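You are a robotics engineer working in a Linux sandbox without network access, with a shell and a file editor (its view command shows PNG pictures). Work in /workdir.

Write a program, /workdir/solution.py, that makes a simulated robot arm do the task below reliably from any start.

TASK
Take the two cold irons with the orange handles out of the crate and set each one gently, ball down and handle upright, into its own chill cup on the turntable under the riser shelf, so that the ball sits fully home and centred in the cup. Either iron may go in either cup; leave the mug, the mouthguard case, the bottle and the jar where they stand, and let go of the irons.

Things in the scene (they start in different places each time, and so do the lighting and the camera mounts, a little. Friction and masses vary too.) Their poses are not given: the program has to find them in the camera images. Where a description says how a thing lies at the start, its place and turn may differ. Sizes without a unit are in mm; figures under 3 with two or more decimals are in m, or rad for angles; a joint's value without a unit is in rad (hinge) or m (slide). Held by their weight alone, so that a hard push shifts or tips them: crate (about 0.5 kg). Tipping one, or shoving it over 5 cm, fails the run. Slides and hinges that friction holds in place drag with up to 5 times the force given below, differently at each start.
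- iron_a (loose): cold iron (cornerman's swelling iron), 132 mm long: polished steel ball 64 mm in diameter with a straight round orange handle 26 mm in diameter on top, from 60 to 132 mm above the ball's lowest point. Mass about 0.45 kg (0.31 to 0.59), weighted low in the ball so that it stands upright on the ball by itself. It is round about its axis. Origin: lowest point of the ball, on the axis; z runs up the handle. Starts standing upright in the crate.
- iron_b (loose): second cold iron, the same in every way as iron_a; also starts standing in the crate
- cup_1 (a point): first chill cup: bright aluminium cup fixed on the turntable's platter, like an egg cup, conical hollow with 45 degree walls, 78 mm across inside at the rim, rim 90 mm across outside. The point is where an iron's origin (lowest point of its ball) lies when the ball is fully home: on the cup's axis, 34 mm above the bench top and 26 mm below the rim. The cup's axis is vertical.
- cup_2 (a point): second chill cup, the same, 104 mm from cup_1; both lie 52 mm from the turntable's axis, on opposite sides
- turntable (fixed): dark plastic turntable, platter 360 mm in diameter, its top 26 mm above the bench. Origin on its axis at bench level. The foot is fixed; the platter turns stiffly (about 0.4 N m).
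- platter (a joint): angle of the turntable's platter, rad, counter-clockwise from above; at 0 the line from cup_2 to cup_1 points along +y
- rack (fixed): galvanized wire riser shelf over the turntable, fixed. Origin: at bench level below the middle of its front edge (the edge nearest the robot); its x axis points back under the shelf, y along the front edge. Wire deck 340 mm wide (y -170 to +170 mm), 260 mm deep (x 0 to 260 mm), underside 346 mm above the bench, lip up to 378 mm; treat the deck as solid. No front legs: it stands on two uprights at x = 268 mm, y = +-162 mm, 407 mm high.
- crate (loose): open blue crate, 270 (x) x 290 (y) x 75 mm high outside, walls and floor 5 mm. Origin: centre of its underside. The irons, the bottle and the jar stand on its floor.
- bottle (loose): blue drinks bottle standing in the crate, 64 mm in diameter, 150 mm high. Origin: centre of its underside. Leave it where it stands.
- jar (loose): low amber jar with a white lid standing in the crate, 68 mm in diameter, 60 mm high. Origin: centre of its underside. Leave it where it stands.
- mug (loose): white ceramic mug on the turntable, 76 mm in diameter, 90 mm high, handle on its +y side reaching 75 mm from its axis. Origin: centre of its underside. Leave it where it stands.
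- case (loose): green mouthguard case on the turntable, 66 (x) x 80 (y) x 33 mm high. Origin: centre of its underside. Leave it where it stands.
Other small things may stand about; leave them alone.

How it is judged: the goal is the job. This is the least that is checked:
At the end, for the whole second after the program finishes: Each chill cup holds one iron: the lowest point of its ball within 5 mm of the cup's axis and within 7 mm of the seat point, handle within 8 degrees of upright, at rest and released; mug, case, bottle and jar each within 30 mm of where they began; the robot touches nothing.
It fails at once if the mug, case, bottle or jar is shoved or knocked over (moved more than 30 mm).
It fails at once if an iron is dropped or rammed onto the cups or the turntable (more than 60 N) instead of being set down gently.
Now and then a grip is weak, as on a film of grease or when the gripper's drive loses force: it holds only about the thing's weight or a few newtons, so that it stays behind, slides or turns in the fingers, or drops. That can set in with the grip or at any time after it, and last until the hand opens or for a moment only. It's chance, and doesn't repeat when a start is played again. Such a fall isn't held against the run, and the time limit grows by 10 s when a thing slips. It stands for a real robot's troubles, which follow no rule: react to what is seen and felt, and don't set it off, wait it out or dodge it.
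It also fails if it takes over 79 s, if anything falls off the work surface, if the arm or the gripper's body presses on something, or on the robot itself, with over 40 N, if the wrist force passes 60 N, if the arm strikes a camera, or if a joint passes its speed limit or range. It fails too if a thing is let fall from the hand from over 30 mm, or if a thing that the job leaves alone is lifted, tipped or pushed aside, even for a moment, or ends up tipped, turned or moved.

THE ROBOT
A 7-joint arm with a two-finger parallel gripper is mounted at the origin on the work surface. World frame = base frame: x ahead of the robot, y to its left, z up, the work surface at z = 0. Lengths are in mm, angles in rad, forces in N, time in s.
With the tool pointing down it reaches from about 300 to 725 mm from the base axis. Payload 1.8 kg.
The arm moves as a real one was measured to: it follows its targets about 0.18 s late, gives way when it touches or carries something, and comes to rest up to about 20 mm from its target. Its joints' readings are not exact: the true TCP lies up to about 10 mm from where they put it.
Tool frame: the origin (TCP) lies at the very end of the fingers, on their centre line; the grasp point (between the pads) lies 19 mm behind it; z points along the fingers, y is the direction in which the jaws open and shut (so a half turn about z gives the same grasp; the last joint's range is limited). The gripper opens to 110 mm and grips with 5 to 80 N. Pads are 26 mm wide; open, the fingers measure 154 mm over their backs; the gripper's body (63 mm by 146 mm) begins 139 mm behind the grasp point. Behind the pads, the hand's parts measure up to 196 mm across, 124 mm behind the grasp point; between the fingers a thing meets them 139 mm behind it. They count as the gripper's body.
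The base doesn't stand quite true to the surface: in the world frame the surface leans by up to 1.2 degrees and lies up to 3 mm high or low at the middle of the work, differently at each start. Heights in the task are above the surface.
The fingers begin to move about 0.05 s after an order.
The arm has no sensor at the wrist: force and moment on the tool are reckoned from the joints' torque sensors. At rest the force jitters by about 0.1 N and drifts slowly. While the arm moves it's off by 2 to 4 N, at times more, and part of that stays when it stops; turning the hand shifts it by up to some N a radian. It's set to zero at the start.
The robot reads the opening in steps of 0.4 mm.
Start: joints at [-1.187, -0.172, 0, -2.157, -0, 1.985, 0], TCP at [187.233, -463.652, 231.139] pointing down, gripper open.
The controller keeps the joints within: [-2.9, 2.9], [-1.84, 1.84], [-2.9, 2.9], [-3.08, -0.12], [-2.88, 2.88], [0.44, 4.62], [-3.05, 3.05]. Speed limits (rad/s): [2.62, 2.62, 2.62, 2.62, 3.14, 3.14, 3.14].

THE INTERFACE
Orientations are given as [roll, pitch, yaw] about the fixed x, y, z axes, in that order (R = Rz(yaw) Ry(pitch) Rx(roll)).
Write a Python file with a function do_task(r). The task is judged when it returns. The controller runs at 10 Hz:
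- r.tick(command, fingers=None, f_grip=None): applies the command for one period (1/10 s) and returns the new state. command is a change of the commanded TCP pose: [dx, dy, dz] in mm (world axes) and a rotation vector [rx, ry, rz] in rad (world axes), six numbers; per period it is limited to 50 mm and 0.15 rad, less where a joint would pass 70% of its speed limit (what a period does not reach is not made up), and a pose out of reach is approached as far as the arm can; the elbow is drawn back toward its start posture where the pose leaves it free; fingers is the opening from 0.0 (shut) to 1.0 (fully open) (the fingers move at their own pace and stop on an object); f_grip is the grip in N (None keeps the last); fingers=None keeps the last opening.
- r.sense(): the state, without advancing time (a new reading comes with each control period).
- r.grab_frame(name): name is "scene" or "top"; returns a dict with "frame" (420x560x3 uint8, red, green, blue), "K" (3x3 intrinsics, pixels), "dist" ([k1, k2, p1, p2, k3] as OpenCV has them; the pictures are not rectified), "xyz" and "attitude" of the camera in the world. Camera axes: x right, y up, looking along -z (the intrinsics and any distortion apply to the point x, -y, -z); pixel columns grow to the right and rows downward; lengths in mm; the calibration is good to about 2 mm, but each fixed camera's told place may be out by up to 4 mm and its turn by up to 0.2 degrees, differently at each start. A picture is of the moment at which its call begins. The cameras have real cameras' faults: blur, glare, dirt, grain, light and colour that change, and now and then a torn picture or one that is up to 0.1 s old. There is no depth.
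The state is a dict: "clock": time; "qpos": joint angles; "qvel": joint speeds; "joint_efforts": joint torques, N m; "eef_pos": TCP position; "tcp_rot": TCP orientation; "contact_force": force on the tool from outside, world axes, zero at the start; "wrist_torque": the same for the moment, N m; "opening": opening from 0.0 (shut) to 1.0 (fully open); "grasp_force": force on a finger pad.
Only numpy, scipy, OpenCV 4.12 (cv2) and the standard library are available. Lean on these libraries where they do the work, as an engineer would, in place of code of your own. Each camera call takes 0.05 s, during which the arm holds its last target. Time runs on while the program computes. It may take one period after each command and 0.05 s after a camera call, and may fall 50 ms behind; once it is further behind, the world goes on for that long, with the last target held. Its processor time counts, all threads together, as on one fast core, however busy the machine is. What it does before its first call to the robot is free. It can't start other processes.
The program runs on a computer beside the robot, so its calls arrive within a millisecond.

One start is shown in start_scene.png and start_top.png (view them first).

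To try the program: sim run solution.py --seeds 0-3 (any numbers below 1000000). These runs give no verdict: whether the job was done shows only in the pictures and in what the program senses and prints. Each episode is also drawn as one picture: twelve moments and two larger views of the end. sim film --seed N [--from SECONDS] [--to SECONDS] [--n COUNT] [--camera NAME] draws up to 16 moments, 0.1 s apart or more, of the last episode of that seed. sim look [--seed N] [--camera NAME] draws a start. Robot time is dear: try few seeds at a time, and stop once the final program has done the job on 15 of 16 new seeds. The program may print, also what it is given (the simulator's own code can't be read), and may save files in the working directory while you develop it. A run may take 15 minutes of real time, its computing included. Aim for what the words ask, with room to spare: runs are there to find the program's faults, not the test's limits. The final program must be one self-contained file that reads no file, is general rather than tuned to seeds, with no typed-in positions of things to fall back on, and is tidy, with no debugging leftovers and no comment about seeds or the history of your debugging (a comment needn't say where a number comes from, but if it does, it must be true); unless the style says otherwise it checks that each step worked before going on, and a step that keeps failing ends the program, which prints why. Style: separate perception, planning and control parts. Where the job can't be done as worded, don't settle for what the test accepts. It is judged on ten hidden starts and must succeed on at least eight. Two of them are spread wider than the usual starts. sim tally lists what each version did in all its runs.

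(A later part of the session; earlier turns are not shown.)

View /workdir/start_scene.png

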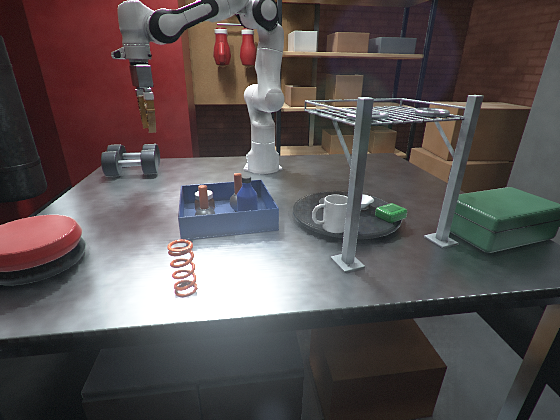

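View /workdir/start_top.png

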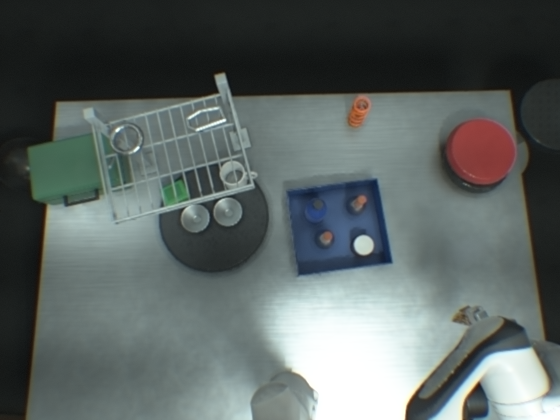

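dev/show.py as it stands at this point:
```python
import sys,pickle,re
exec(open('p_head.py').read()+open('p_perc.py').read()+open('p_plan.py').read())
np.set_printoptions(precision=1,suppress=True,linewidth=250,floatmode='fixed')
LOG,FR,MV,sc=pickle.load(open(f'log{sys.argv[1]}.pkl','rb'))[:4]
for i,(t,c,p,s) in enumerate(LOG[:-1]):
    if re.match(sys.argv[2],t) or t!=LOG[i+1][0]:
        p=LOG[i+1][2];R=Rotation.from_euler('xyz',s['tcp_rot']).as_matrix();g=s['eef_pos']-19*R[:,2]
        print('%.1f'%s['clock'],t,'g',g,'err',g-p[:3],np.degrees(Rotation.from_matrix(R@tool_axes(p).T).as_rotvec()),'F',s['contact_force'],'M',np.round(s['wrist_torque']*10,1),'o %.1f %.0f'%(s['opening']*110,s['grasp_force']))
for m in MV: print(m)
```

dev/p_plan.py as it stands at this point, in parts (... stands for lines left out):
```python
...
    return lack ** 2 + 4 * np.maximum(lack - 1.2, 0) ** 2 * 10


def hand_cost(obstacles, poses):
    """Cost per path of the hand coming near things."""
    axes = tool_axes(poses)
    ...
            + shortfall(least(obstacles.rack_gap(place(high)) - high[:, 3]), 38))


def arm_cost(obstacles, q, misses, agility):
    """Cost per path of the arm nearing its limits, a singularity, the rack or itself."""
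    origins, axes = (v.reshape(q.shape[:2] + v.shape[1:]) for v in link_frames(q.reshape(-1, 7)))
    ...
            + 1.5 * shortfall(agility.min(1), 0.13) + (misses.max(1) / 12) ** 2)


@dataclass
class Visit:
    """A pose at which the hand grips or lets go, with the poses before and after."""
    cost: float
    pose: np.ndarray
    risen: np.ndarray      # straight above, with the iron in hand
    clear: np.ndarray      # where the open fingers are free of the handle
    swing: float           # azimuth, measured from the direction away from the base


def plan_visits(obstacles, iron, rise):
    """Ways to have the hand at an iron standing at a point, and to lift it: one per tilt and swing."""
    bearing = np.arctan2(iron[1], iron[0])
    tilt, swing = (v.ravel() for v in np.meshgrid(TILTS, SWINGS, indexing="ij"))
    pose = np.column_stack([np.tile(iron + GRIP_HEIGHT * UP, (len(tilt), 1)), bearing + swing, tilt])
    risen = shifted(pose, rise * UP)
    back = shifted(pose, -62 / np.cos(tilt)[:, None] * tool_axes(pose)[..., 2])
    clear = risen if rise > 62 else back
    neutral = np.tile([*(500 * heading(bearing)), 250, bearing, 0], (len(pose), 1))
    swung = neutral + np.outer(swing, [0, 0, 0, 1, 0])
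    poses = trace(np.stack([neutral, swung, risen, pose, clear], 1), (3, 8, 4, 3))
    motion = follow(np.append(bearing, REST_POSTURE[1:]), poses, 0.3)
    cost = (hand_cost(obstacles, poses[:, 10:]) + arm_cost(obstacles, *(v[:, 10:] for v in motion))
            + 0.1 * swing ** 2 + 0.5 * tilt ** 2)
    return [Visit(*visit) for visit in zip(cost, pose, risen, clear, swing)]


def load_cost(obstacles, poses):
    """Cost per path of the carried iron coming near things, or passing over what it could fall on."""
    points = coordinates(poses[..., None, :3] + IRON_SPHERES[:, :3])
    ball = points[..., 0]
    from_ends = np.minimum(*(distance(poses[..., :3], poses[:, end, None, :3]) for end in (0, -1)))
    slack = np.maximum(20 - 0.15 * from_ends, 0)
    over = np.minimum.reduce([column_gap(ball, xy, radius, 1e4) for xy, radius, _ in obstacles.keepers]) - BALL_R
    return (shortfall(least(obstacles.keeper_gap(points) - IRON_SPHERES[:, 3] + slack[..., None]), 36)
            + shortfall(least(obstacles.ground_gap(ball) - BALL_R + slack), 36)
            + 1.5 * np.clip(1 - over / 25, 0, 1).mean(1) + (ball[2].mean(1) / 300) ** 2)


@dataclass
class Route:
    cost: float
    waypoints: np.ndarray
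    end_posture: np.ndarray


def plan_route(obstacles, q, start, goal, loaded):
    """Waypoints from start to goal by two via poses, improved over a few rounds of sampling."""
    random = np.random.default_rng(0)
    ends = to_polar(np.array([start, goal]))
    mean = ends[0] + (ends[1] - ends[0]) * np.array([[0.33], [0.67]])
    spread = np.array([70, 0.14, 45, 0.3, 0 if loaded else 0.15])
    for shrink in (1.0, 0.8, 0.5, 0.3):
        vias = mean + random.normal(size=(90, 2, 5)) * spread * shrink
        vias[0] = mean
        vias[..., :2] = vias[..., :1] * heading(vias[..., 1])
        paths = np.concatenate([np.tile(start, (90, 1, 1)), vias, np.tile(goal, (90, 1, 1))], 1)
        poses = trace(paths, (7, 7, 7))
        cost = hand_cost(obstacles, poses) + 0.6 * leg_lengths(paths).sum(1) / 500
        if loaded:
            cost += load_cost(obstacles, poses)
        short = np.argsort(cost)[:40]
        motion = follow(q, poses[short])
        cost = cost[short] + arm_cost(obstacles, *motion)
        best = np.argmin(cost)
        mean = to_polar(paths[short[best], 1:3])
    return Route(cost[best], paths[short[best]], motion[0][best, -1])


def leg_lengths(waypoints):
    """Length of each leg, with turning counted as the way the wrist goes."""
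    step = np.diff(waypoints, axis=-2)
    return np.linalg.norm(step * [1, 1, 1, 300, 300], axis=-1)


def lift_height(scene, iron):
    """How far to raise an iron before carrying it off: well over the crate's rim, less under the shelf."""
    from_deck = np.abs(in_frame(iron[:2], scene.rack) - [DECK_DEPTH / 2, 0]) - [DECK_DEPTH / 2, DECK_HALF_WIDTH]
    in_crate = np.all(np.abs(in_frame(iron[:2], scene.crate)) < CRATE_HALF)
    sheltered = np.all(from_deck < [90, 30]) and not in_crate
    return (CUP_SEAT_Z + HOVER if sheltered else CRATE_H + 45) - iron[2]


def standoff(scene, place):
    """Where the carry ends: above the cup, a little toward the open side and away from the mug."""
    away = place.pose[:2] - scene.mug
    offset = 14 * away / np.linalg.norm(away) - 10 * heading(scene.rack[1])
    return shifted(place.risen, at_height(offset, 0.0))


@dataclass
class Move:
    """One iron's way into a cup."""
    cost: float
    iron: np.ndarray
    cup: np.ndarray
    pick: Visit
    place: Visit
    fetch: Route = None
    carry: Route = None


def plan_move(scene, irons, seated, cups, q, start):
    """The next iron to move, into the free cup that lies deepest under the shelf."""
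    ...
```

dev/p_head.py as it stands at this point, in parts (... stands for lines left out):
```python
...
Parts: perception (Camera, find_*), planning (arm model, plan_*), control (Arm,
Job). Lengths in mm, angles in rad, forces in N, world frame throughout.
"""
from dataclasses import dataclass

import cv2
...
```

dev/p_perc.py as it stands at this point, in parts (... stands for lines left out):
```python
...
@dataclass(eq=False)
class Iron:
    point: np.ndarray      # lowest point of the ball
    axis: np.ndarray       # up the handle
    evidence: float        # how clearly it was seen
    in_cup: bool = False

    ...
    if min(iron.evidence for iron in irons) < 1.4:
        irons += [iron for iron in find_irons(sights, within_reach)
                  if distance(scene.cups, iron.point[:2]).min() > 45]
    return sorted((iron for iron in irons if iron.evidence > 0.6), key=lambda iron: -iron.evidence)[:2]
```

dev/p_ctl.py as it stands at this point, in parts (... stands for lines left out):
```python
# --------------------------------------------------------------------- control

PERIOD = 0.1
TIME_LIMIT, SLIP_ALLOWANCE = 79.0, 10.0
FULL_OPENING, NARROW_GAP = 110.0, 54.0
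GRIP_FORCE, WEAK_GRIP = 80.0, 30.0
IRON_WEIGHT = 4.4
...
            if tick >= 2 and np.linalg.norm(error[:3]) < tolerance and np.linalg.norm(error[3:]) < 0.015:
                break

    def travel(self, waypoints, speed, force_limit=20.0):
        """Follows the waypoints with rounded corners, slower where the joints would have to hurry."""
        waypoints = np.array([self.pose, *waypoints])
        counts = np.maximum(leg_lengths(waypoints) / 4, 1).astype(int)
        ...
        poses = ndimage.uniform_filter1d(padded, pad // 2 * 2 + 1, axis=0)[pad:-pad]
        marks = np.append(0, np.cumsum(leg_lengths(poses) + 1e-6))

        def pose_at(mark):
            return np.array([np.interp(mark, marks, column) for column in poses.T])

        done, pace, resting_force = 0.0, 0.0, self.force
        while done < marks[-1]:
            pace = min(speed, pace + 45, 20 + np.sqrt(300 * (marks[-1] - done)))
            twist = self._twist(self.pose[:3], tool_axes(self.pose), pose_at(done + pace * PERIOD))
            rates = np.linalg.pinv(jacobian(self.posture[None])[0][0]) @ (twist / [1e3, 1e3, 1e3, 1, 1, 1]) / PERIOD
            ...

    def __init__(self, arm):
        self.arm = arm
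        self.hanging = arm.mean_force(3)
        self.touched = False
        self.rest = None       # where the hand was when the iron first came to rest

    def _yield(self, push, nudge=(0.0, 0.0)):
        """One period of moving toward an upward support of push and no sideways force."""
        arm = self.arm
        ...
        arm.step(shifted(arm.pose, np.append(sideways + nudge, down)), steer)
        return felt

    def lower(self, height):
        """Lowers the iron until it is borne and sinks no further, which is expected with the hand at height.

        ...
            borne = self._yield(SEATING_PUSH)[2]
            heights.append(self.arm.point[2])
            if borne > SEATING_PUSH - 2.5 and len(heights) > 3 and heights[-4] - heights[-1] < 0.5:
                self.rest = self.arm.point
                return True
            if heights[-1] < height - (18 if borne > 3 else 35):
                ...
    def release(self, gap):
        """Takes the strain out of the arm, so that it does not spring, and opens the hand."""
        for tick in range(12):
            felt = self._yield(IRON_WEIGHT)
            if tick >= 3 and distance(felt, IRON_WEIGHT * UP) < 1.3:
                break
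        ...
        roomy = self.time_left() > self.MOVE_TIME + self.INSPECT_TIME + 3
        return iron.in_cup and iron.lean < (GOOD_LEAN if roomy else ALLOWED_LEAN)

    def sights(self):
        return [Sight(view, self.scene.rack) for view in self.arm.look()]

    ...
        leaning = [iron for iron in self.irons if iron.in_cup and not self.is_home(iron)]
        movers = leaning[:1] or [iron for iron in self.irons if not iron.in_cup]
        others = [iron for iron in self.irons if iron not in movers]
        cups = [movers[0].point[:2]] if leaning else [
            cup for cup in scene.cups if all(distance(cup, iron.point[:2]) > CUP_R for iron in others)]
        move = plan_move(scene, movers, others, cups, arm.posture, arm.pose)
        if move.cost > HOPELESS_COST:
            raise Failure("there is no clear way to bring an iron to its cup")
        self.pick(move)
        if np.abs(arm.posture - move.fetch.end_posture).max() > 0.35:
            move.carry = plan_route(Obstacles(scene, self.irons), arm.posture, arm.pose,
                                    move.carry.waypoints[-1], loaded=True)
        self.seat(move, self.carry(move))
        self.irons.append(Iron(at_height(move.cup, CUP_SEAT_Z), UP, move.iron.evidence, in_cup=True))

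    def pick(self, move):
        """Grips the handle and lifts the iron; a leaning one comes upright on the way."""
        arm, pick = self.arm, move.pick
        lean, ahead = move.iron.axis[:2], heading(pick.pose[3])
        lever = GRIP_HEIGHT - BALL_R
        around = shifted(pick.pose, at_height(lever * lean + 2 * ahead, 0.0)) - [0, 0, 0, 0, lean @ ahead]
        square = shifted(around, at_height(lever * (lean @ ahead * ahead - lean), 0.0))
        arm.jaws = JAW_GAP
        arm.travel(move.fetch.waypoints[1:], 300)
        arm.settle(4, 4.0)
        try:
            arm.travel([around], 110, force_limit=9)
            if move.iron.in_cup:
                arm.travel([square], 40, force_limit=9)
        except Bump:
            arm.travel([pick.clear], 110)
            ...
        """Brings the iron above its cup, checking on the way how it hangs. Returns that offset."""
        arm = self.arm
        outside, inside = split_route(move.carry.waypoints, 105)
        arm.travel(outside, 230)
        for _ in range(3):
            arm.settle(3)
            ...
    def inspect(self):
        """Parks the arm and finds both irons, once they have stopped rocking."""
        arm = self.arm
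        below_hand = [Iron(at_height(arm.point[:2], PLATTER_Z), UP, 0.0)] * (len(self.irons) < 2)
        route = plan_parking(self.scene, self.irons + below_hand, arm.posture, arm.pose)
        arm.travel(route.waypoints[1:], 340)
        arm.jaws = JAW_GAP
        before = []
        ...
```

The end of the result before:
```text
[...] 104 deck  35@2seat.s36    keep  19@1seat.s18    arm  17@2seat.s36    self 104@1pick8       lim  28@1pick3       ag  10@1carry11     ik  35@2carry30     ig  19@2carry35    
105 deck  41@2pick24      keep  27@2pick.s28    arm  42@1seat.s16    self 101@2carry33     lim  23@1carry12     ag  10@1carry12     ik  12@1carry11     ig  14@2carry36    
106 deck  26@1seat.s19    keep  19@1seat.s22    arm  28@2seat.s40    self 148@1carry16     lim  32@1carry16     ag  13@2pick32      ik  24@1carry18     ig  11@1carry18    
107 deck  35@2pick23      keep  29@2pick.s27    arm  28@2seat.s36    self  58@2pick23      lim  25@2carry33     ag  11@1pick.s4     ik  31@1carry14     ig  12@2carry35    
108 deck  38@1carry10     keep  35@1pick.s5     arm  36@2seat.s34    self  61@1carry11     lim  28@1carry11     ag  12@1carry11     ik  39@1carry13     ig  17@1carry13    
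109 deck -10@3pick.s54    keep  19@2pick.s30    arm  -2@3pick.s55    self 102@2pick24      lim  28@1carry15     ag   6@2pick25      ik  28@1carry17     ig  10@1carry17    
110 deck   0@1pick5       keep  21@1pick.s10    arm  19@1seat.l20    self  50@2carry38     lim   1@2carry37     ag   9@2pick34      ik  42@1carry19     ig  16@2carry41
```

```bash
cd /workdir/dev; python3 show.py 110 '1pick$' | cut -c1-100 | head -62 | awk 'NR%2'; python3 - <<'E'
import pickle,numpy as np
np.set_printoptions(precision=2,suppress=True)
for s,a,b in ((110,1,7),(110,35.5,40),(4,44,48),(4,24,29)):
    print(s)
    for l in pickle.load(open(f'log{s}.pkl','rb'))[0][::4]:
        if a<l[3]['clock']<b: print('%.1f'%l[3]['clock'],l[3]['qpos'],l[2])
E
```

```text
2.4 1pick g [ 187.3 -463.7  248.7] err [-2.2 -2.7 -1.1] [ 0.2  0.1 -0.5] F [-0.1  0.2  0.1] M [0.0 0
2.6 1pick g [ 188.6 -463.2  248.7] err [-11.9 -15.5  -6.8] [ 0.4  0.2 -2.8] F [-0.9 -0.2  0.1] M [-1
2.8 1pick g [ 202.0 -456.7  251.4] err [-17.0 -33.9 -14.4] [ 0.5  0.4 -5.0] F [-0.5 -1.5 -0.3] M [0.
3.0 1pick g [ 225.6 -433.7  262.0] err [-16.1 -47.5 -18.6] [ 0.4  0.8 -6.5] F [-0.9 -1.0 -2.2] M [ 1
3.2 1pick g [ 251.9 -392.3  280.8] err [ -9.3 -46.3 -15.7] [ 0.5  0.9 -6.7] F [ 1.0 -0.3 -0.6] M [0.
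3.4 1pick g [ 271.8 -344.7  301.6] err [ -4.1 -40.0 -11.1] [ 0.4  0.8 -6.5] F [0.6 0.9 0.0] M [-0.4 
3.6 1pick g [ 283.8 -298.1  319.8] err [ -1.7 -35.3  -9.3] [ 0.3  0.8 -6.4] F [0.5 0.8 0.6] M [-0.8 
3.8 1pick g [ 290.7 -253.4  336.3] err [  0.6 -32.5  -9.8] [ 0.3  0.8 -6.3] F [ 0.5  1.4 -0.6] M [-0
4.0 1pick g [ 293.2 -209.9  352.8] err [  3.9 -30.2 -10.5] [ 0.2  0.8 -6.3] F [1.4 2.2 0.3] M [-3.1 
4.2 1pick g [ 291.0 -167.7  369.8] err [  7.7 -27.8 -11.1] [ 0.0  0.9 -6.4] F [0.9 1.9 0.1] M [-2.3 
4.4 1pick g [ 284.0 -127.2  387.0] err [  9.7 -24.0 -11.2] [-0.4  1.1 -6.7] F [-0.1  3.1  0.8] M [-4
4.6 1pick g [277.4 -92.5 402.7] err [-13.1  -8.9   1.0] [-1.0  1.7 -8.1] F [-1.3  4.0  1.0] M [-4.1 
4.8 1pick g [282.1 -69.7 408.6] err [-28.5  -4.1   6.1] [-1.2  2.0 -8.2] F [-0.7  4.1  1.1] M [-6.8 
5.0 1pick g [298.4 -53.5 406.6] err [-30.9  -8.3   3.3] [-1.0  1.9 -8.0] F [-1.1  3.2  1.3] M [-8.5 
5.2 1pick g [320.6 -35.6 403.1] err [-26.0 -12.9  -0.8] [-1.1  1.8 -7.7] F [0.1 4.2 1.2] M [-11.7   
5.4 1pick g [340.8 -14.0 397.7] err [-21.3 -15.9  -7.0] [-1.2  1.7 -7.4] F [-1.3  4.5  0.2] M [-13.1
5.6 1pick g [357.1  10.4 396.7] err [-18.6 -18.0  -8.7] [-1.3  1.5 -7.2] F [-0.6  4.3  0.9] M [-14.9
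5.8 1pick g [371.4  36.4 399.9] err [-16.2 -20.2  -5.7] [-1.4  1.1 -7.0] F [-1.4  3.9  0.8] M [-15.4
6.0 1pick g [385.8  64.2 401.2] err [-20.9 -23.4  14.5] [-1.4  0.6 -5.5] F [-3.4  3.1  0.9] M [-14.8
6.2 1pick g [406.5  94.7 386.9] err [-19.7 -26.2  25.6] [-1.3  0.1 -4.6] F [-2.9  3.8  1.5] M [-17.9
6.4 1pick g [426.8 128.5 359.4] err [-16.2 -28.0  23.2] [-1.4  0.1 -4.4] F [-3.2  3.5  2.1] M [-19.0
6.6 1pick g [443.3 164.4 332.3] err [-13.2 -29.4  20.6] [-1.3  0.2 -4.2] F [-4.0  2.7  1.4] M [-18.0
6.8 1pick g [456.3 200.8 308.2] err [ -9.7 -28.3  18.4] [-1.1  0.2 -3.8] F [-3.5  4.3  1.8] M [-20.5
7.0 1pick g [467.9 234.2 286.1] err [ -4.3 -26.7  15.3] [-0.9 -0.0 -3.3] F [-4.2  3.9  2.0] M [-20.9
7.2 1pick g [477.3 266.0 265.8] err [  1.5 -22.7  11.0] [-0.9 -0.5 -3.0] F [-3.4  2.3  1.3] M [-17.4
7.4 1pick g [483.9 294.8 248.1] err [  6.2 -17.3   6.5] [-0.9 -0.9 -2.6] F [-4.6  3.7  1.5] M [-20.0
7.6 1pick g [487.3 318.5 234.0] err [  8.8 -11.9   2.6] [-0.8 -1.2 -2.0] F [-4.9  3.4  3.1] M [-19.3
7.8 1pick g [486.7 336.8 224.3] err [ 8.0 -6.2 -0.1] [-0.7 -0.9 -1.2] F [-3.5  2.4  1.7] M [-17.0 -1
8.3 1pick.settle g [485.0 350.9 218.0] err [ 6.3  5.2 -5.0] [-0.0 -0.1  0.7] F [-3.5  2.2  2.3] M [-
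8.5 1pick g [486.2 348.1 218.7] err [7.5 2.2 9.2] [0.2 0.1 0.4] F [-4.6  2.9  1.7] M [-19.1 -16.7   
8.7 1pick g [482.7 346.8 214.9] err [ 4.2  0.7 27.4] [0.3 0.4 0.8] F [-3.4  3.6  2.8] M [-18.9 -16.0
110
2.4 [-1.19 -0.17  0.   -2.16  0.    1.99  0.  ] [ 187.26 -463.73  248.66   -1.19    0.  ]
2.8 [-1.17 -0.18  0.02 -2.16  0.    1.99 -0.01] [ 208.93 -436.75  260.04   -1.1     0.01]
3.2 [-1.08 -0.31  0.07 -2.22  0.02  1.93 -0.08] [ 252.05 -366.32  288.46   -0.88    0.03]
3.6 [-0.95 -0.52  0.11 -2.31  0.06  1.84 -0.19] [ 281.34 -283.79  320.86   -0.63    0.06]
4.0 [-0.8  -0.71  0.12 -2.36  0.1   1.73 -0.3 ] [ 290.32 -200.17  354.66   -0.37    0.08]
4.4 [-0.64 -0.88  0.12 -2.38  0.12  1.6  -0.42] [ 278.52 -120.88  389.93   -0.1     0.11]
4.8 [-0.46 -0.97  0.07 -2.38  0.14  1.56 -0.58] [300.67 -74.89 402.12   0.23   0.18]
5.2 [-0.28 -0.91 -0.01 -2.39  0.17  1.65 -0.81] [338.15 -34.22 403.6    0.58   0.26]
5.6 [-0.11 -0.81 -0.08 -2.37  0.23  1.72 -1.06] [369.18  14.92 405.05   0.92   0.34]
6.0 [ 0.05 -0.68 -0.15 -2.29  0.31  1.73 -1.32] [396.04  71.97 399.16   1.25   0.42]
6.4 [ 0.18 -0.48 -0.18 -2.26  0.43  1.83 -1.56] [434.97 138.41 348.74   1.49   0.5 ]
6.8 [ 0.28 -0.23 -0.19 -2.18  0.56  1.87 -1.79] [461.69 211.78 300.41   1.72   0.58]
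110
35.8 [ 0.3  -0.39  0.07 -2.68  0.99  2.76 -1.32] [485.78 213.75 230.23   0.83   0.7 ]
36.2 [ 0.21 -0.61  0.04 -2.81  0.83  2.67 -1.17] [443.07 149.66 253.88   0.72   0.7 ]
36.6 [ 0.   -1.02  0.03 -2.96  0.66  2.41 -1.  ] [387.97  90.06 279.88   0.61   0.7 ]
37.0 [-0.24 -1.41 -0.01 -3.05  0.54  2.12 -0.93] [353.05  25.07 290.62   0.48   0.7 ]
37.4 [-0.41 -1.34 -0.09 -3.07  0.52  2.19 -1.04] [367.64 -56.63 268.56   0.38   0.7 ]
37.8 [-0.46 -1.09 -0.25 -3.06  0.49  2.39 -1.2 ] [ 363.47 -138.19  247.82    0.27    0.7 ]
38.2 [-0.51 -0.91 -0.37 -2.98  0.48  2.45 -1.32] [ 349.06 -197.35  232.92    0.2     0.7 ]
38.6 [-0.54 -0.82 -0.42 -2.93  0.48  2.47 -1.38] [ 338.68 -226.15  225.59    0.16    0.7 ]
39.3 [-0.55 -0.8  -0.42 -2.92  0.48  2.47 -1.4 ] [ 342.31 -227.51  223.89    0.17    0.7 ]
39.7 [-0.47 -0.71 -0.44 -2.88  0.56  2.51 -1.49] [ 376.21 -238.54  208.4     0.22    0.7 ]
4
44.1 [-0.18  0.13  0.17 -2.07  2.25  3.86 -1.59] [ 523.98 -242.72  214.75   -0.99    0.67]
44.5 [-0.25  0.17  0.07 -2.11  2.09  3.85 -1.38] [ 472.08 -349.09  208.56   -1.2     0.73]
45.0 [-0.43  0.14  0.05 -2.07  2.33  3.82 -1.7 ] [ 420.75 -380.67  217.13   -1.2     0.6 ]
45.4 [-0.64  0.08  0.05 -1.98  2.69  3.83 -2.24] [ 377.24 -398.94  225.19   -1.19    0.49]
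45.8 [-1.08  0.07  0.36 -1.91  2.85  3.92 -2.51] [ 327.95 -414.3   234.28   -1.18    0.36]
46.1 [-1.68  0.16  0.88 -1.82  2.85  4.12 -2.65] [ 263.79 -426.21  246.22   -1.17    0.19]
46.5 [-1.81  0.32  0.91 -1.66  2.85  4.34 -2.81] [ 214.43 -429.26  255.63   -1.16    0.06]
47.0 [-1.83  0.4   0.91 -1.57  2.84  4.46 -2.87] [ 191.99 -429.    260.     -1.15   -0.  ]
4
24.2 [-0.95  0.4   1.05 -1.96  1.91  4.24 -1.2 ] [ 529.93 -266.56  246.71   -1.21    0.75]
24.6 [-0.78  0.56  0.87 -1.71  1.91  4.33 -1.25] [ 548.08 -302.91  230.8    -1.32    0.71]
25.0 [-0.7   0.63  0.76 -1.56  1.94  4.35 -1.31] [ 553.23 -314.16  226.     -1.35    0.7 ]
25.4 [-0.65  0.62  0.71 -1.55  1.97  4.35 -1.32] [ 553.24 -314.24  221.5    -1.35    0.7 ]
25.8 [-0.6   0.62  0.63 -1.6   1.98  4.3  -1.3 ] [ 553.41 -315.    179.51   -1.35    0.7 ]
26.2 [-0.54  0.62  0.53 -1.69  1.95  4.2  -1.19] [ 553.59 -315.8   135.52   -1.35    0.7 ]
26.6 [-0.48  0.65  0.46 -1.73  1.92  4.15 -1.1 ] [ 553.66 -316.11  118.07   -1.35    0.7 ]
27.0 [-0.45  0.65  0.42 -1.73  1.92  4.13 -1.09] [ 553.66 -316.11  118.07   -1.35    0.7 ]
27.4 [-0.43  0.64  0.4  -1.74  1.92  4.12 -1.09] [ 553.66 -316.11  118.07   -1.35    0.7 ]
27.8 [-0.42  0.64  0.39 -1.73  1.93  4.11 -1.09] [ 553.64 -316.03  122.56   -1.35    0.7 ]
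28.2 [-0.42  0.59  0.39 -1.71  2.01  4.12 -1.17] [ 553.44 -315.12  173.06   -1.35    0.7 ]
28.6 [-0.45  0.51  0.41 -1.62  2.1   4.19 -1.34] [ 553.25 -314.28  219.49   -1.35    0.7 ]
29.0 [-0.46  0.49  0.42 -1.59  2.13  4.22 -1.39] [ 553.23 -314.16  226.     -1.35    0.7 ]
```

```bash
cd /workdir/dev; python3 - <<'E'
s=open('p_plan.py').read()
a=s.index("def hand_cost");b=s.index("def arm_cost")
s=s[:a]+'''def hand_gaps(obstacles, poses):
    """Gaps from the hand's spheres to the things to be left alone, to low fixtures and to the rack."""
    axes = np.swapaxes(tool_axes(poses), -1, -2)

    def gaps(measure, spheres):
        return measure(coordinates(poses[..., None, :3] + spheres[:, :3] @ axes)) - spheres[:, 3]

    return (gaps(obstacles.keeper_gap, np.vstack([FINGER_SPHERES, BODY_SPHERES[:6]])),
            gaps(obstacles.ground_gap, FINGER_SPHERES[[0, 6]]),
            gaps(obstacles.rack_gap, np.vstack([FINGER_SPHERES[2:6], FINGER_SPHERES[8:], BODY_SPHERES])))


def hand_cost(obstacles, poses):
    """Cost per path of the hand coming near things."""
    return sum(shortfall(gaps, want) for gaps, want in zip(hand_gaps(obstacles, poses), (34, 16, 40)))


def safe_speeds(obstacles, poses, loaded):
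    """Speed limits along a path: the faster the arm goes, the further it strays."""
    keepers, _, rack = hand_gaps(obstacles, poses)
    room = np.minimum(keepers.min(-1), rack.min(-1))
    if loaded:
        points = coordinates(poses[:, None, :3] + IRON_SPHERES[:, :3])
        room = np.minimum(room, (obstacles.keeper_gap(points) - IRON_SPHERES[:, 3]).min(-1))
    return np.maximum(4.2 * room, 100)


'''+s[b:]
s=s.replace('''+ 1.5 * shortfall(agility, 0.13) + (misses.max(1) / 12) ** 2)''','''+ 1.5 * shortfall(agility, 0.13) + (misses.max(1) / 12) ** 2 + 3 * bent_back ** 2)''').replace('''    return (shortfall(rack, 38)''','''    bent_back = np.maximum(q[:, :, 5].max(1) - 3.5, 0)
    return (shortfall(rack, 38)''')
a=s.index("@dataclass\nclass Visit");b=s.index("def load_cost")
s=s[:a]+'''@dataclass
class Visit:
    """The poses of the hand at one iron, for gripping it or for letting it go."""
    cost: float
    clear: np.ndarray      # the open fingers are free of the handle
    around: np.ndarray     # the fingers lie on either side of the handle as it stands, leaning or not
    square: np.ndarray     # from there, a sideways lean has been pushed upright
    pose: np.ndarray       # the handle is upright in the hand
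    risen: np.ndarray      # straight above that
    swing: float           # azimuth, measured from the direction away from the base


def plan_visits(obstacles, iron, rise):
    """Ways to have the hand at an iron and to lift it by rise: one per tilt and swing."""
    bearing = np.arctan2(iron.point[1], iron.point[0])
    tilt, swing = (v.ravel() for v in np.meshgrid(TILTS, SWINGS, indexing="ij"))
    pose = np.column_stack([np.tile(iron.point + GRIP_HEIGHT * UP, (len(tilt), 1)), bearing + swing, tilt])
    risen = shifted(pose, rise * UP)
    ahead, lever = heading(pose[:, 3]), GRIP_HEIGHT - BALL_R
    lean_ahead = ahead @ iron.axis[:2]
    pitched = pose - np.outer(lean_ahead, [0, 0, 0, 0, 1])
    around = shifted(pitched, at_height(lever * iron.axis[:2], 0.0))
    square = shifted(pitched, at_height(lever * lean_ahead[:, None] * ahead, 0.0))
    back = shifted(around, -62 / np.cos(tilt)[:, None] * tool_axes(around)[..., 2])
    clear = shifted(around, rise * UP) if rise > 62 else back
    neutral = np.tile([*(500 * heading(bearing)), 250, bearing, 0], (len(pose), 1))
    swung = neutral + np.outer(swing, [0, 0, 0, 1, 0])
    poses = trace(np.stack([neutral, swung, risen, around, clear], 1), (3, 8, 4, 3))
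    motion = follow(np.append(bearing, REST_POSTURE[1:]), poses, 0.3)
    cost = (hand_cost(obstacles, poses[:, 10:]) + arm_cost(obstacles, *(v[:, 10:] for v in motion))
            + 0.1 * swing ** 2 + 0.5 * tilt ** 2)
    return [Visit(*visit) for visit in zip(cost, clear, around, square, pose, risen, swing)]


def rehearse(obstacles, q, waypoints):
    """The arm's cost along a few slow waypoints from the posture q, and the posture it ends in."""
    motion = follow(q, trace(np.array(waypoints)[None], [4] * (len(waypoints) - 1)), 0.4)
    return arm_cost(obstacles, *motion)[0], motion[0][0, -1]


'''+s[b:]
a=s.index("def plan_route(");b=s.index("def leg_lengths")
s=s[:a]+'''def plan_route(obstacles, q, start, goal, loaded, spreads=(1.0, 0.7, 0.4)):
    """Waypoints from start to goal by two via poses, improved over rounds of sampling at the given spreads."""
    random, count = np.random.default_rng(0), 90
    mean = to_polar(between(start, goal, np.array([[0.33], [0.67]])))
    scale = np.array([70, 0.14, 45, 0.3, 0 if loaded else 0.15])
    for spread in spreads:
        vias = mean + random.normal(size=(count, 2, 5)) * scale * spread
        vias[0] = mean
        vias[..., 2] = np.maximum(vias[..., 2], min(start[2], goal[2]))
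        vias[..., :2] = vias[..., :1] * heading(vias[..., 1])
        paths = np.concatenate([np.tile(start, (count, 1, 1)), vias, np.tile(goal, (count, 1, 1))], 1)
        poses = trace(paths, (8, 8, 8))
        cost = hand_cost(obstacles, poses) + leg_lengths(paths).sum(1) / 700
        if loaded:
            cost += load_cost(obstacles, poses)
        short = np.append(0, np.argsort(cost)[:40])
        motion = follow(q, poses[short])
        cost = cost[short] + arm_cost(obstacles, *motion)
        best = np.argmin(cost)
        mean = to_polar(paths[short[best], 1:3])
    return Route(cost[best], paths[short[best]], motion[0][best, -1])


'''+s[b:]
a=s.index("@dataclass\nclass Move");b=s.index("def plan_parking")
s=s[:a]+'''@dataclass
class Move:
    """One iron's way into a cup."""
    cost: float
    iron: Iron
    cup: np.ndarray
    pick: Visit
    place: Visit
    fetch: Route = None
    lift_posture: np.ndarray = None
    carry: Route = None


def connect(scene, move, irons, q, start, spreads):
    """The move with its routes filled in, and costed for the postures that the arm will really take."""
    pick, place = move.pick, move.place
    rest = Obstacles(scene, [iron for iron in irons if iron is not move.iron])
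    fetch = plan_route(Obstacles(scene, irons), q, start, pick.clear, False, spreads)
    picking, q = rehearse(rest, fetch.end_posture, [pick.clear, pick.around, pick.square, pick.risen])
    carry = plan_route(rest, q, pick.risen, standoff(scene, place), True, spreads)
    placing, _ = rehearse(rest, carry.end_posture, [place.risen, place.pose, place.pose, place.clear])
    return replace(move, cost=move.cost + fetch.cost + carry.cost + 0.5 * (picking + placing),
                   fetch=fetch, lift_posture=q, carry=carry)


def first_cup(scene, cups):
    """The cup that a filled one would bar the way to: deep under the shelf and far from the crate."""
    return max(cups, key=lambda cup: in_frame(cup, scene.rack)[0] + 0.45 * distance(cup, scene.crate[0]))


def plan_move(scene, irons, others, cup, q, start):
    """Which of the irons to move into the cup, and how; the others stay where they are."""
    def crossing(swing_a, swing_b, tilt):
        """Swinging a tilted hand through straight ahead takes the arm near a singularity."""
        return 0.3 * (swing_a - swing_b) ** 2 + 3.0 * (swing_a * swing_b < 0) * tilt ** 2

    def alike(a, b):
        return a.iron is b.iron and (abs(a.pick.swing - b.pick.swing) + abs(a.place.swing - b.place.swing)
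                                     + 4 * abs(a.pick.pose[4] - b.pick.pose[4]) < 0.8)

    places = plan_visits(Obstacles(scene, others), Iron(at_height(cup, CUP_SEAT_Z)), HOVER)
    start_swing = start[3] - np.arctan2(start[1], start[0])
    moves = []
    for iron in irons:
        rest = Obstacles(scene, [other for other in irons + others if other is not iron])
        for i, pick in enumerate(plan_visits(rest, iron, lift_height(scene, iron.point))):
            first = i - i % len(SWINGS)
            cost = pick.cost + 0.3 * crossing(start_swing, pick.swing, start[4])
            moves += [Move(cost + place.cost + crossing(pick.swing, place.swing, pick.pose[4]), iron, cup, pick, place)
                      for place in places[first:first + len(SWINGS)]]

    tried = []
    for move in sorted(moves, key=lambda m: m.cost):
        if not any(alike(move, other) for other, _ in tried):
            tried.append((move, connect(scene, move, irons + others, q, start, QUICK_SEARCH)))
            if tried[-1][1].cost < GOOD_COST:
                return tried[-1][1]
            if len(tried) == 6:
                break
    move, quick = min(tried, key=lambda pair: pair[1].cost)
    return min(quick, connect(scene, move, irons + others, q, start, LONG_SEARCH), key=lambda m: m.cost)


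'''+s[b:]
s=s.replace("spreads=(1.0, 0.7, 0.4)","spreads=LONG_SEARCH").replace("GOOD_COST, HOPELESS_COST = 4.5","QUICK_SEARCH, LONG_SEARCH = (1.0, 0.7, 0.4), (1.0, 0.7, 0.4, 1.0, 0.6, 0.4, 0.25, 0.15)\nGOOD_COST, HOPELESS_COST = 5.0")
s=s.replace("plan_route(Obstacles(scene, irons), q, start, goal, loaded=False)","plan_route(Obstacles(scene, irons), q, start, goal, False, QUICK_SEARCH)")
open('p_plan.py','w').write(s)
s=open('p_head.py').read().replace("import dataclass","import dataclass, field, replace");open('p_head.py','w').write(s)
s=open('p_perc.py').read().replace('''    axis: np.ndarray       # up the handle
    evidence: float        # how clearly it was seen''','''    axis: np.ndarray = field(default_factory=UP.copy)   # up the handle
    evidence: float = 0.0  # how clearly it was seen''').replace("key=lambda iron: -iron.evidence)[:2]","\n                  key=lambda iron: -iron.evidence - 0.3 * iron.in_cup)[:2]").replace("> 0.6), \n","> 0.6),\n");open('p_perc.py','w').write(s)

s=open('p_ctl.py').read()
s=s.replace('''    def travel(self, waypoints, speed, force_limit=20.0):
        """Follows the waypoints with rounded corners, slower where the joints would have to hurry."""''','''    def travel(self, waypoints, speed, obstacles=None, force_limit=20.0):
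        """Follows the waypoints with rounded corners, slower near obstacles and where joints would have to hurry."""''')
s=s.replace('''
        def pose_at(mark):''','''        limits = np.full(len(poses), float(speed))
        if obstacles:
            limits = np.minimum(limits, safe_speeds(obstacles, poses, self.holding))
        limits[-1] = 20
        braking = np.sqrt(np.minimum.accumulate((limits ** 2 + 2 * BRAKING * marks)[::-1])[::-1] - 2 * BRAKING * marks)

        def pose_at(mark):''')
s=s.replace("pace = min(speed, pace + 45, 20 + np.sqrt(300 * (marks[-1] - done)))","pace = min(pace + 45, np.interp(done, marks, braking))").replace("PERIOD = 0.1\n","PERIOD = 0.1\nBRAKING = 220.0          # mm/s^2\n")
s=s.replace("        self.rest = None       # where the hand was when the iron first came to rest\n","        self.anchor = None     # where the hand was when the ball touched, and later when it came to rest\n").replace("        self.touched = False\n","")
a=s.index("    def _yield");b=s.index("    def lower(")
s=s[:a]+'''    def _yield(self, push, nudge=(0.0, 0.0), anchored=True):
        """One period of moving toward an upward support of push and no sideways force."""
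        arm = self.arm
        felt, here = arm.force - self.hanging, arm.point
        sunk, self.height = self.height - here[2], here[2]
        rise = np.clip(0.45 * (felt[2] - push), -2.5, 2.5)
        if self.anchor is None and felt[2] > 2.5:
            self.anchor = here
        sideways, free = np.zeros(2), self.anchor is None
        if not free:
            # Pressing down makes the soft arm reach out, so it is drawn in by a share of the press.
            sideways = np.clip(0.35 * felt[:2], -1.5, 1.5) + 0.5 * (rise + sunk) * here[:2] / np.linalg.norm(here[:2])
        if not free and anchored:
            # On the cup's wall the ball goes sideways only as it sinks; any more is the handle turning.
            moved = here - self.anchor
            way = np.linalg.norm(moved[:2]) + 1e-6
            sideways -= np.clip(0.5 * (way - 1.5 + 1.4 * min(moved[2], 0)), 0, 2) * moved[:2] / way
        arm.step(shifted(arm.pose, np.append(sideways + nudge, rise)), 0.12 * np.array([free, free, 0, 1, 1, 1]))
        return felt

'''+s[b:]
s=s.replace("self.rest = self.arm.point","self.anchor = self.arm.point").replace("self._yield(IRON_WEIGHT)","self._yield(IRON_WEIGHT, anchored=False)").replace("        self.hanging = arm.mean_force(3)\n","        self.hanging = arm.mean_force(3)\n        self.height = arm.point[2]\n")
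a=s.index("        cups = [movers[0]");b=s.index("        arm.settle(4, 4.0)")
s=s[:a]+'''        cups = [movers[0].point[:2]] if leaning else [
            cup for cup in scene.cups if all(distance(cup, iron.point[:2]) > CUP_R for iron in others)]
        move = plan_move(scene, movers, others, first_cup(scene, cups), arm.posture, arm.pose)
        if move.cost > HOPELESS_COST:
            raise Failure("there is no clear way to bring an iron to its cup")
        self.pick(move)
        if np.abs(arm.posture - move.lift_posture).max() > 0.35:
            move.carry = plan_route(self.obstacles(), arm.posture, arm.pose, move.carry.waypoints[-1], loaded=True)
        self.seat(move, self.carry(move))
        self.irons.append(Iron(at_height(move.cup, CUP_SEAT_Z), in_cup=True))

    def pick(self, move):
        """Grips the handle and lifts the iron; a leaning one comes upright on the way."""
        arm, pick = self.arm, move.pick
        arm.jaws = JAW_GAP
        arm.travel(move.fetch.waypoints[1:], 330, self.obstacles())
'''+s[b:]
s=s.replace("arm.travel([around]","arm.travel([pick.around]").replace("arm.travel([square]","arm.travel([pick.square]")
s=s.replace("    def sights(self):",'''    def obstacles(self):
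        return Obstacles(self.scene, self.irons)

    def sights(self):''').replace("arm.travel(outside, 230)","arm.travel(outside, 250, self.obstacles())").replace("arm.travel(route.waypoints[1:], 340)","arm.travel(route.waypoints[1:], 360, self.obstacles())").replace("PLATTER_Z), UP, 0.0)]","PLATTER_Z))]")
open('p_ctl.py','w').write(s)
E
cat > tpl.py <<'E'
import sys,time,pickle,os
exec(open('p_head.py').read()+open('p_perc.py').read()+open('p_plan.py').read())
def scn(s):
    if s<24: d=pickle.load(open(f's{s}.pkl','rb'));return survey(View('top',d['top']),View('scene',d['scene']))
    FR=pickle.load(open(f'log{s}.pkl','rb'))[1];return survey(View('top',[f[2] for f in FR[:5]]),View('scene',[f[2] for f in FR[5:10]]))
def one(s):
  scene,irons0=scn(s);out='%3d'%s
  f=first_cup(scene,list(scene.cups));order=[f,[c for c in scene.cups if distance(c,f)>9][0]]
  for cups in (order,order[::-1]):
    done=[];q=REST_POSTURE;at=np.array([187,-463,250,-1.187,0]);irons=list(irons0)
    for cup in cups:
        t=time.process_time();m=plan_move(scene,irons,done,cup,q,at);t=time.process_time()-t
        out+=' | d%3.0f T%.0f s%3.0f %3.0f c%5.1f (%.1f %.1f %.1f %.1f) %.1fs'%(in_frame(cup,scene.rack)[0],*np.degrees([m.pick.pose[4],m.pick.swing,m.place.swing]),m.cost,m.pick.cost,m.place.cost,m.fetch.cost,m.carry.cost,t)
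        q=rehearse(Obstacles(scene,[]),m.carry.end_posture,[m.place.risen,m.place.pose,m.place.pose,m.place.clear])[1];irons.remove(m.iron);done.append(Iron(at_height(cup,34.)));at=m.place.clear
    out+=' ||'
  return out
import multiprocessing as mp
with mp.get_context('fork').Pool(4) as p: print('\n'.join(p.map(one,eval(sys.argv[1]))))
E
OMP_NUM_THREADS=1 python3 tpl.py 'list(range(24))+list(range(100,111))'
```

```text
  0 | d 52 T50 s-60 -48 c  3.4 (0.6 0.7 0.9 1.1) 0.4s | d-22 T25 s-84 -48 c  3.9 (1.1 0.2 1.0 1.3) 0.3s || | d-22 T25 s  0 -24 c  2.4 (0.2 0.2 0.9 0.9) 0.4s | d 52 T45 s 36 -48 c 10.4 (1.9 3.3 0.9 1.2) 2.1s ||
  1 | d 56 T55 s 36  60 c  3.8 (0.5 0.8 1.5 0.9) 0.4s | d-20 T25 s 36  36 c  2.6 (0.1 0.2 0.9 1.3) 0.3s || | d-20 T25 s 24  36 c  3.4 (0.1 0.2 1.5 1.6) 0.4s | d 56 T50 s 36  60 c  5.1 (0.4 2.8 0.9 0.8) 2.1s ||
  2 | d 14 T50 s-48 -36 c  3.6 (0.9 0.4 0.9 1.0) 0.4s | d 34 T55 s-12 -36 c  7.2 (2.6 1.5 1.2 1.4) 2.0s || | d 34 T50 s-48 -36 c  3.5 (0.9 0.4 0.9 0.9) 0.4s | d 14 T40 s 60 -48 c  6.2 (0.4 0.3 0.8 1.2) 2.1s ||
  3 | d 58 T55 s 36  36 c  3.6 (0.5 0.6 1.5 0.9) 0.4s | d -4 T30 s 36  24 c  2.4 (0.2 0.2 0.8 1.1) 0.3s || | d -4 T30 s 36  24 c  3.1 (0.2 0.2 1.5 1.1) 0.3s | d 58 T55 s 24   0 c  7.6 (0.5 3.6 0.9 2.5) 2.3s ||
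  4 | d 17 T35 s-36 -24 c  4.0 (0.3 0.6 0.6 2.3) 0.4s | d 19 T50 s 48  24 c  3.8 (0.5 0.5 0.9 1.0) 0.3s || | d 19 T50 s 48  24 c  2.9 (0.5 0.5 0.9 0.9) 0.4s | d 17 T40 s-48 -36 c  4.9 (0.3 0.3 1.6 1.8) 0.3s ||
  5 | d 55 T55 s-48   0 c 11.4 (0.5 3.6 1.2 4.9) 2.1s | d-13 T25 s 24  36 c  5.2 (0.2 0.5 3.0 1.3) 2.0s || | d-13 T30 s 48  36 c  3.9 (0.2 0.2 1.5 2.0) 0.3s | d 55 T55 s-84   0 c 16.7 (1.1 4.4 1.0 7.2) 2.0s ||
  6 | d 58 T55 s 48  24 c  6.2 (0.5 2.1 1.0 1.7) 2.1s | d-10 T25 s 12   0 c  4.7 (0.7 1.0 1.2 1.4) 0.3s || | d-10 T35 s 48  36 c  2.8 (0.3 0.3 1.0 1.1) 0.4s | d 58 T50 s 96  24 c 12.6 (1.6 5.6 0.5 4.0) 2.1s ||
  7 | d 21 T40 s 36  36 c  4.5 (0.3 0.3 2.4 1.5) 0.4s | d 27 T40 s 24  36 c  4.8 (0.7 0.7 1.5 1.4) 0.3s || | d 27 T40 s 36  36 c  4.2 (0.3 0.4 2.4 1.1) 0.4s | d 21 T40 s 24  48 c  4.4 (0.7 0.3 1.4 1.4) 0.3s ||
  8 | d 21 T40 s-48 -48 c  3.4 (0.5 0.6 0.8 1.1) 0.4s | d 27 T40 s-36 -36 c  8.3 (2.9 2.4 1.0 1.2) 2.0s || | d 27 T45 s-48 -48 c  4.8 (1.1 0.7 1.2 1.4) 0.4s | d 21 T35 s-36 -36 c  5.9 (2.0 1.2 0.8 1.5) 2.0s ||
  9 | d  9 T35 s 84  48 c  4.5 (0.7 0.3 1.7 1.4) 0.6s | d 27 T40 s 36  36 c  4.7 (0.3 1.1 1.3 2.0) 0.3s || | d 27 T40 s 84  36 c  5.1 (1.2 0.4 1.7 1.3) 2.2s | d  9 T40 s 60  48 c  4.9 (0.4 0.3 1.1 3.2) 0.6s ||
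 10 | d 55 T55 s 48  12 c  4.7 (0.5 1.2 1.3 1.3) 0.4s | d-19 T25 s 36  36 c  2.5 (0.1 0.2 1.1 1.0) 0.3s || | d-19 T25 s 36  36 c  2.4 (0.2 0.2 1.2 0.8) 0.4s | d 55 T55 s 48   0 c  8.8 (0.5 2.7 0.9 3.9) 2.1s ||
 11 | d 14 T55 s 24  24 c  6.3 (0.5 2.8 1.1 1.7) 2.0s | d 40 T40 s 84 -24 c 13.3 (1.8 4.7 0.8 2.4) 2.0s || | d 40 T55 s 24  24 c  7.0 (0.5 3.2 1.1 1.5) 2.0s | d 14 T40 s 84 -48 c  8.2 (1.8 0.4 0.6 2.2) 1.9s ||
 12 | d 64 T50 s-36  36 c  8.1 (0.6 0.7 1.4 2.7) 1.9s | d  2 T25 s 12  36 c  8.7 (1.3 4.2 1.0 1.0) 1.9s || | d  2 T35 s 36  36 c  4.2 (0.3 0.2 1.6 2.0) 0.3s | d 64 T55 s-96 -12 c 26.0 (2.8 9.9 1.2 9.4) 1.9s ||
 13 | d 61 T55 s-72   0 c  9.0 (0.9 2.1 1.2 2.9) 1.9s | d-13 T25 s 12  36 c  5.2 (0.7 0.4 2.8 0.9) 1.9s || | d-13 T30 s 60  48 c  3.7 (0.3 0.2 1.7 1.5) 0.3s | d 61 T55 s-96   0 c 14.1 (1.7 3.0 1.1 5.3) 1.9s ||
 14 | d 27 T45 s 36  36 c  4.0 (0.4 0.3 1.6 1.7) 0.4s | d 15 T35 s 36  36 c  3.0 (0.3 0.5 1.2 1.0) 0.3s || | d 15 T40 s 36  36 c  3.3 (0.3 0.3 1.6 1.1) 0.4s | d 27 T40 s 36  48 c  4.4 (0.7 0.6 1.0 2.0) 0.3s ||
 15 | d 53 T50 s 36  24 c  3.3 (0.4 0.5 0.9 1.4) 0.3s | d-11 T30 s 36  24 c  1.7 (0.2 0.3 0.5 0.8) 0.3s || | d-11 T30 s 36  24 c  2.2 (0.2 0.3 1.0 0.8) 0.3s | d 53 T55 s 36  36 c  3.3 (0.5 0.9 0.8 1.1) 0.3s ||
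 16 | d 46 T45 s-36  36 c  6.5 (0.3 0.6 1.3 1.8) 2.0s | d  2 T30 s 12  24 c  4.7 (0.6 0.5 1.0 2.1) 0.3s || | d  2 T55 s-36 -24 c  4.4 (0.5 0.7 1.2 1.7) 0.3s | d 46 T55 s-84 -12 c 18.5 (1.1 13.4 0.5 2.6) 1.9s ||
 17 | d 67 T55 s 48  12 c  4.9 (0.6 1.1 0.8 2.0) 0.3s | d-13 T45 s 36  36 c  3.0 (0.4 0.4 1.0 1.2) 0.3s || | d-13 T40 s 36  36 c  2.9 (0.3 0.4 0.8 1.3) 0.3s | d 67 T50 s 48  12 c 11.5 (0.5 5.2 0.7 3.9) 1.9s ||
 18 | d 48 T50 s-36 -36 c  4.6 (1.9 0.4 0.9 1.3) 1.9s | d 12 T35 s 24 -36 c  6.7 (1.4 0.4 0.9 1.1) 1.9s || | d 12 T35 s-36 -36 c  4.2 (1.1 0.4 0.9 1.0) 0.3s | d 48 T40 s 24 -36 c 13.4 (3.3 4.4 0.9 1.7) 1.9s ||
 19 | d 56 T55 s 36  24 c  5.9 (0.5 1.3 1.6 2.5) 2.0s | d -8 T30 s 24  36 c  4.5 (0.5 0.2 1.7 2.0) 0.3s || | d -8 T30 s 36  36 c  3.5 (0.2 0.2 1.5 1.6) 0.3s | d 56 T55 s  0  48 c 12.7 (2.0 5.7 1.6 3.2) 1.9s ||
 20 | d 20 T40 s 24  36 c  5.0 (0.9 0.3 1.5 2.0) 0.4s | d 22 T40 s 48  36 c  4.6 (1.0 1.4 1.1 1.0) 0.3s || | d 22 T45 s 36  36 c  4.0 (1.1 0.4 1.5 1.0) 0.6s | d 20 T40 s 36  36 c  3.2 (0.3 0.3 0.9 1.7) 0.3s ||
 21 | d  1 T30 s-48 -48 c  4.2 (0.4 0.7 0.7 2.0) 1.9s | d 35 T40 s 36 -36 c 10.9 (0.3 3.9 1.3 2.8) 1.9s || | d 35 T40 s 24 -48 c 10.0 (1.1 2.4 1.0 2.8) 1.9s | d  1 T30 s 84 -48 c  7.6 (0.7 0.7 1.0 1.7) 1.9s ||
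 22 | d 21 T55 s 36  84 c  5.0 (0.6 1.4 1.5 1.3) 2.0s | d  9 T55 s  0  48 c  7.9 (2.2 1.3 1.5 2.5) 2.0s || | d  9 T40 s 36  48 c  4.3 (0.4 0.3 1.5 2.0) 0.3s | d 21 T35 s 12  36 c  7.9 (2.6 1.1 0.7 1.8) 2.0s ||
 23 | d 29 T45 s-36 -36 c  3.0 (0.5 0.3 0.9 1.2) 0.4s | d 25 T55 s-12 -36 c  5.9 (1.8 1.3 1.3 1.3) 2.0s || | d 25 T45 s-36 -36 c  2.9 (0.5 0.4 0.9 1.0) 0.3s | d 29 T55 s  0 -72 c  6.7 (2.6 0.7 1.5 1.4) 2.0s ||
100 | d 41 T45 s-36 -36 c  3.3 (0.5 0.4 1.0 1.4) 0.3s | d-11 T30 s-36 -36 c  2.6 (0.2 0.2 0.9 1.2) 0.3s || | d-11 T30 s-36 -36 c  2.2 (0.2 0.2 0.8 1.0) 0.3s | d 41 T50 s-36 -60 c  3.8 (0.4 0.6 1.1 1.7) 0.3s ||
101 | d  7 T35 s 36  36 c  3.0 (0.4 0.2 1.4 0.9) 0.4s | d 41 T45 s 48  24 c  5.5 (1.6 1.8 0.9 1.1) 2.0s || | d 41 T50 s 36  36 c  3.0 (0.5 0.4 1.4 0.7) 0.4s | d  7 T35 s 48  36 c  3.5 (1.4 0.2 0.7 1.2) 0.3s ||
102 | d 48 T55 s 48  12 c  4.9 (0.7 0.8 0.9 2.1) 0.4s | d  6 T55 s 96  36 c  4.4 (1.9 0.5 0.7 0.7) 0.3s || | d  6 T40 s-48 -36 c  3.3 (0.7 0.3 0.6 1.5) 0.4s | d 48 T50 s 96 -36 c  9.9 (2.0 0.6 1.0 1.6) 2.0s ||
103 | d 17 T40 s 48  36 c  3.6 (0.3 0.5 1.6 1.1) 0.4s | d 37 T55 s  0 -24 c  5.1 (2.2 0.6 1.2 1.0) 2.0s || | d 37 T50 s 36  24 c  3.6 (0.5 0.4 1.5 1.0) 0.3s | d 17 T40 s 36  36 c  2.7 (0.3 0.5 0.8 1.1) 0.3s ||
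104 | d 47 T50 s-48 -48 c  3.4 (0.7 0.6 0.8 1.0) 0.4s | d  1 T35 s-72 -60 c  4.2 (1.4 0.3 1.0 1.5) 0.5s || | d  1 T35 s-60 -48 c  2.6 (0.3 0.3 0.7 1.1) 0.4s | d 47 T40 s-60 -36 c 12.4 (3.8 5.2 1.1 1.5) 2.0s ||
105 | d 33 T45 s 48 -36 c  5.7 (0.4 0.4 1.0 1.3) 2.1s | d  3 T35 s-72 -48 c  3.7 (0.4 0.3 1.6 1.3) 0.3s || | d  3 T30 s-60 -48 c  4.0 (0.6 0.6 0.7 1.8) 0.4s | d 33 T40 s 48 -48 c  7.4 (0.3 1.4 0.8 1.6) 1.9s ||
106 | d 55 T55 s 84  60 c  5.5 (0.7 0.9 1.9 1.8) 2.0s | d -7 T30 s 36  36 c  3.1 (0.2 0.2 0.9 1.6) 0.3s || | d -7 T30 s 36  36 c  3.7 (0.2 0.2 1.5 1.7) 0.4s | d 55 T50 s 24  60 c  9.1 (0.9 5.4 1.1 1.4) 2.0s ||
107 | d 53 T50 s-48 -36 c  3.4 (0.8 0.4 0.7 1.5) 0.4s | d -5 T30 s-48 -24 c  5.0 (1.2 0.5 1.1 2.0) 1.0s || | d -5 T30 s-36 -36 c  3.1 (0.4 0.2 0.5 1.7) 0.3s | d 53 T55 s 24   0 c  8.8 (0.5 2.5 1.1 2.6) 2.0s ||
108 | d  3 T35 s-36 -36 c  3.1 (0.2 0.2 0.7 1.9) 0.6s | d 33 T55 s-24 -36 c  4.5 (0.5 0.9 1.4 1.7) 0.5s || | d 33 T45 s-36 -36 c  3.6 (0.3 0.3 0.7 2.2) 0.3s | d  3 T35 s-36 -36 c  2.9 (0.2 0.2 0.8 1.6) 0.3s ||
109 | d 57 T55 s-48   0 c  6.9 (0.5 1.2 1.4 2.3) 2.0s | d-21 T25 s  0  24 c  4.5 (0.7 0.1 2.6 0.8) 0.3s || | d-21 T25 s 24  24 c  3.4 (0.2 0.1 1.6 1.4) 0.4s | d 57 T55 s-96 -12 c 15.4 (6.3 2.6 1.0 3.8) 2.1s ||
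110 | d 25 T45 s 36  72 c  5.1 (1.1 0.5 1.7 1.6) 2.0s | d 35 T55 s 12  48 c 20.4 (3.8 1.2 6.6 7.6) 1.9s || | d 35 T40 s 84  48 c  5.8 (0.7 1.1 2.0 1.6) 2.1s | d 25 T40 s-48  48 c  7.7 (0.5 0.4 1.6 2.0) 2.0s ||
```

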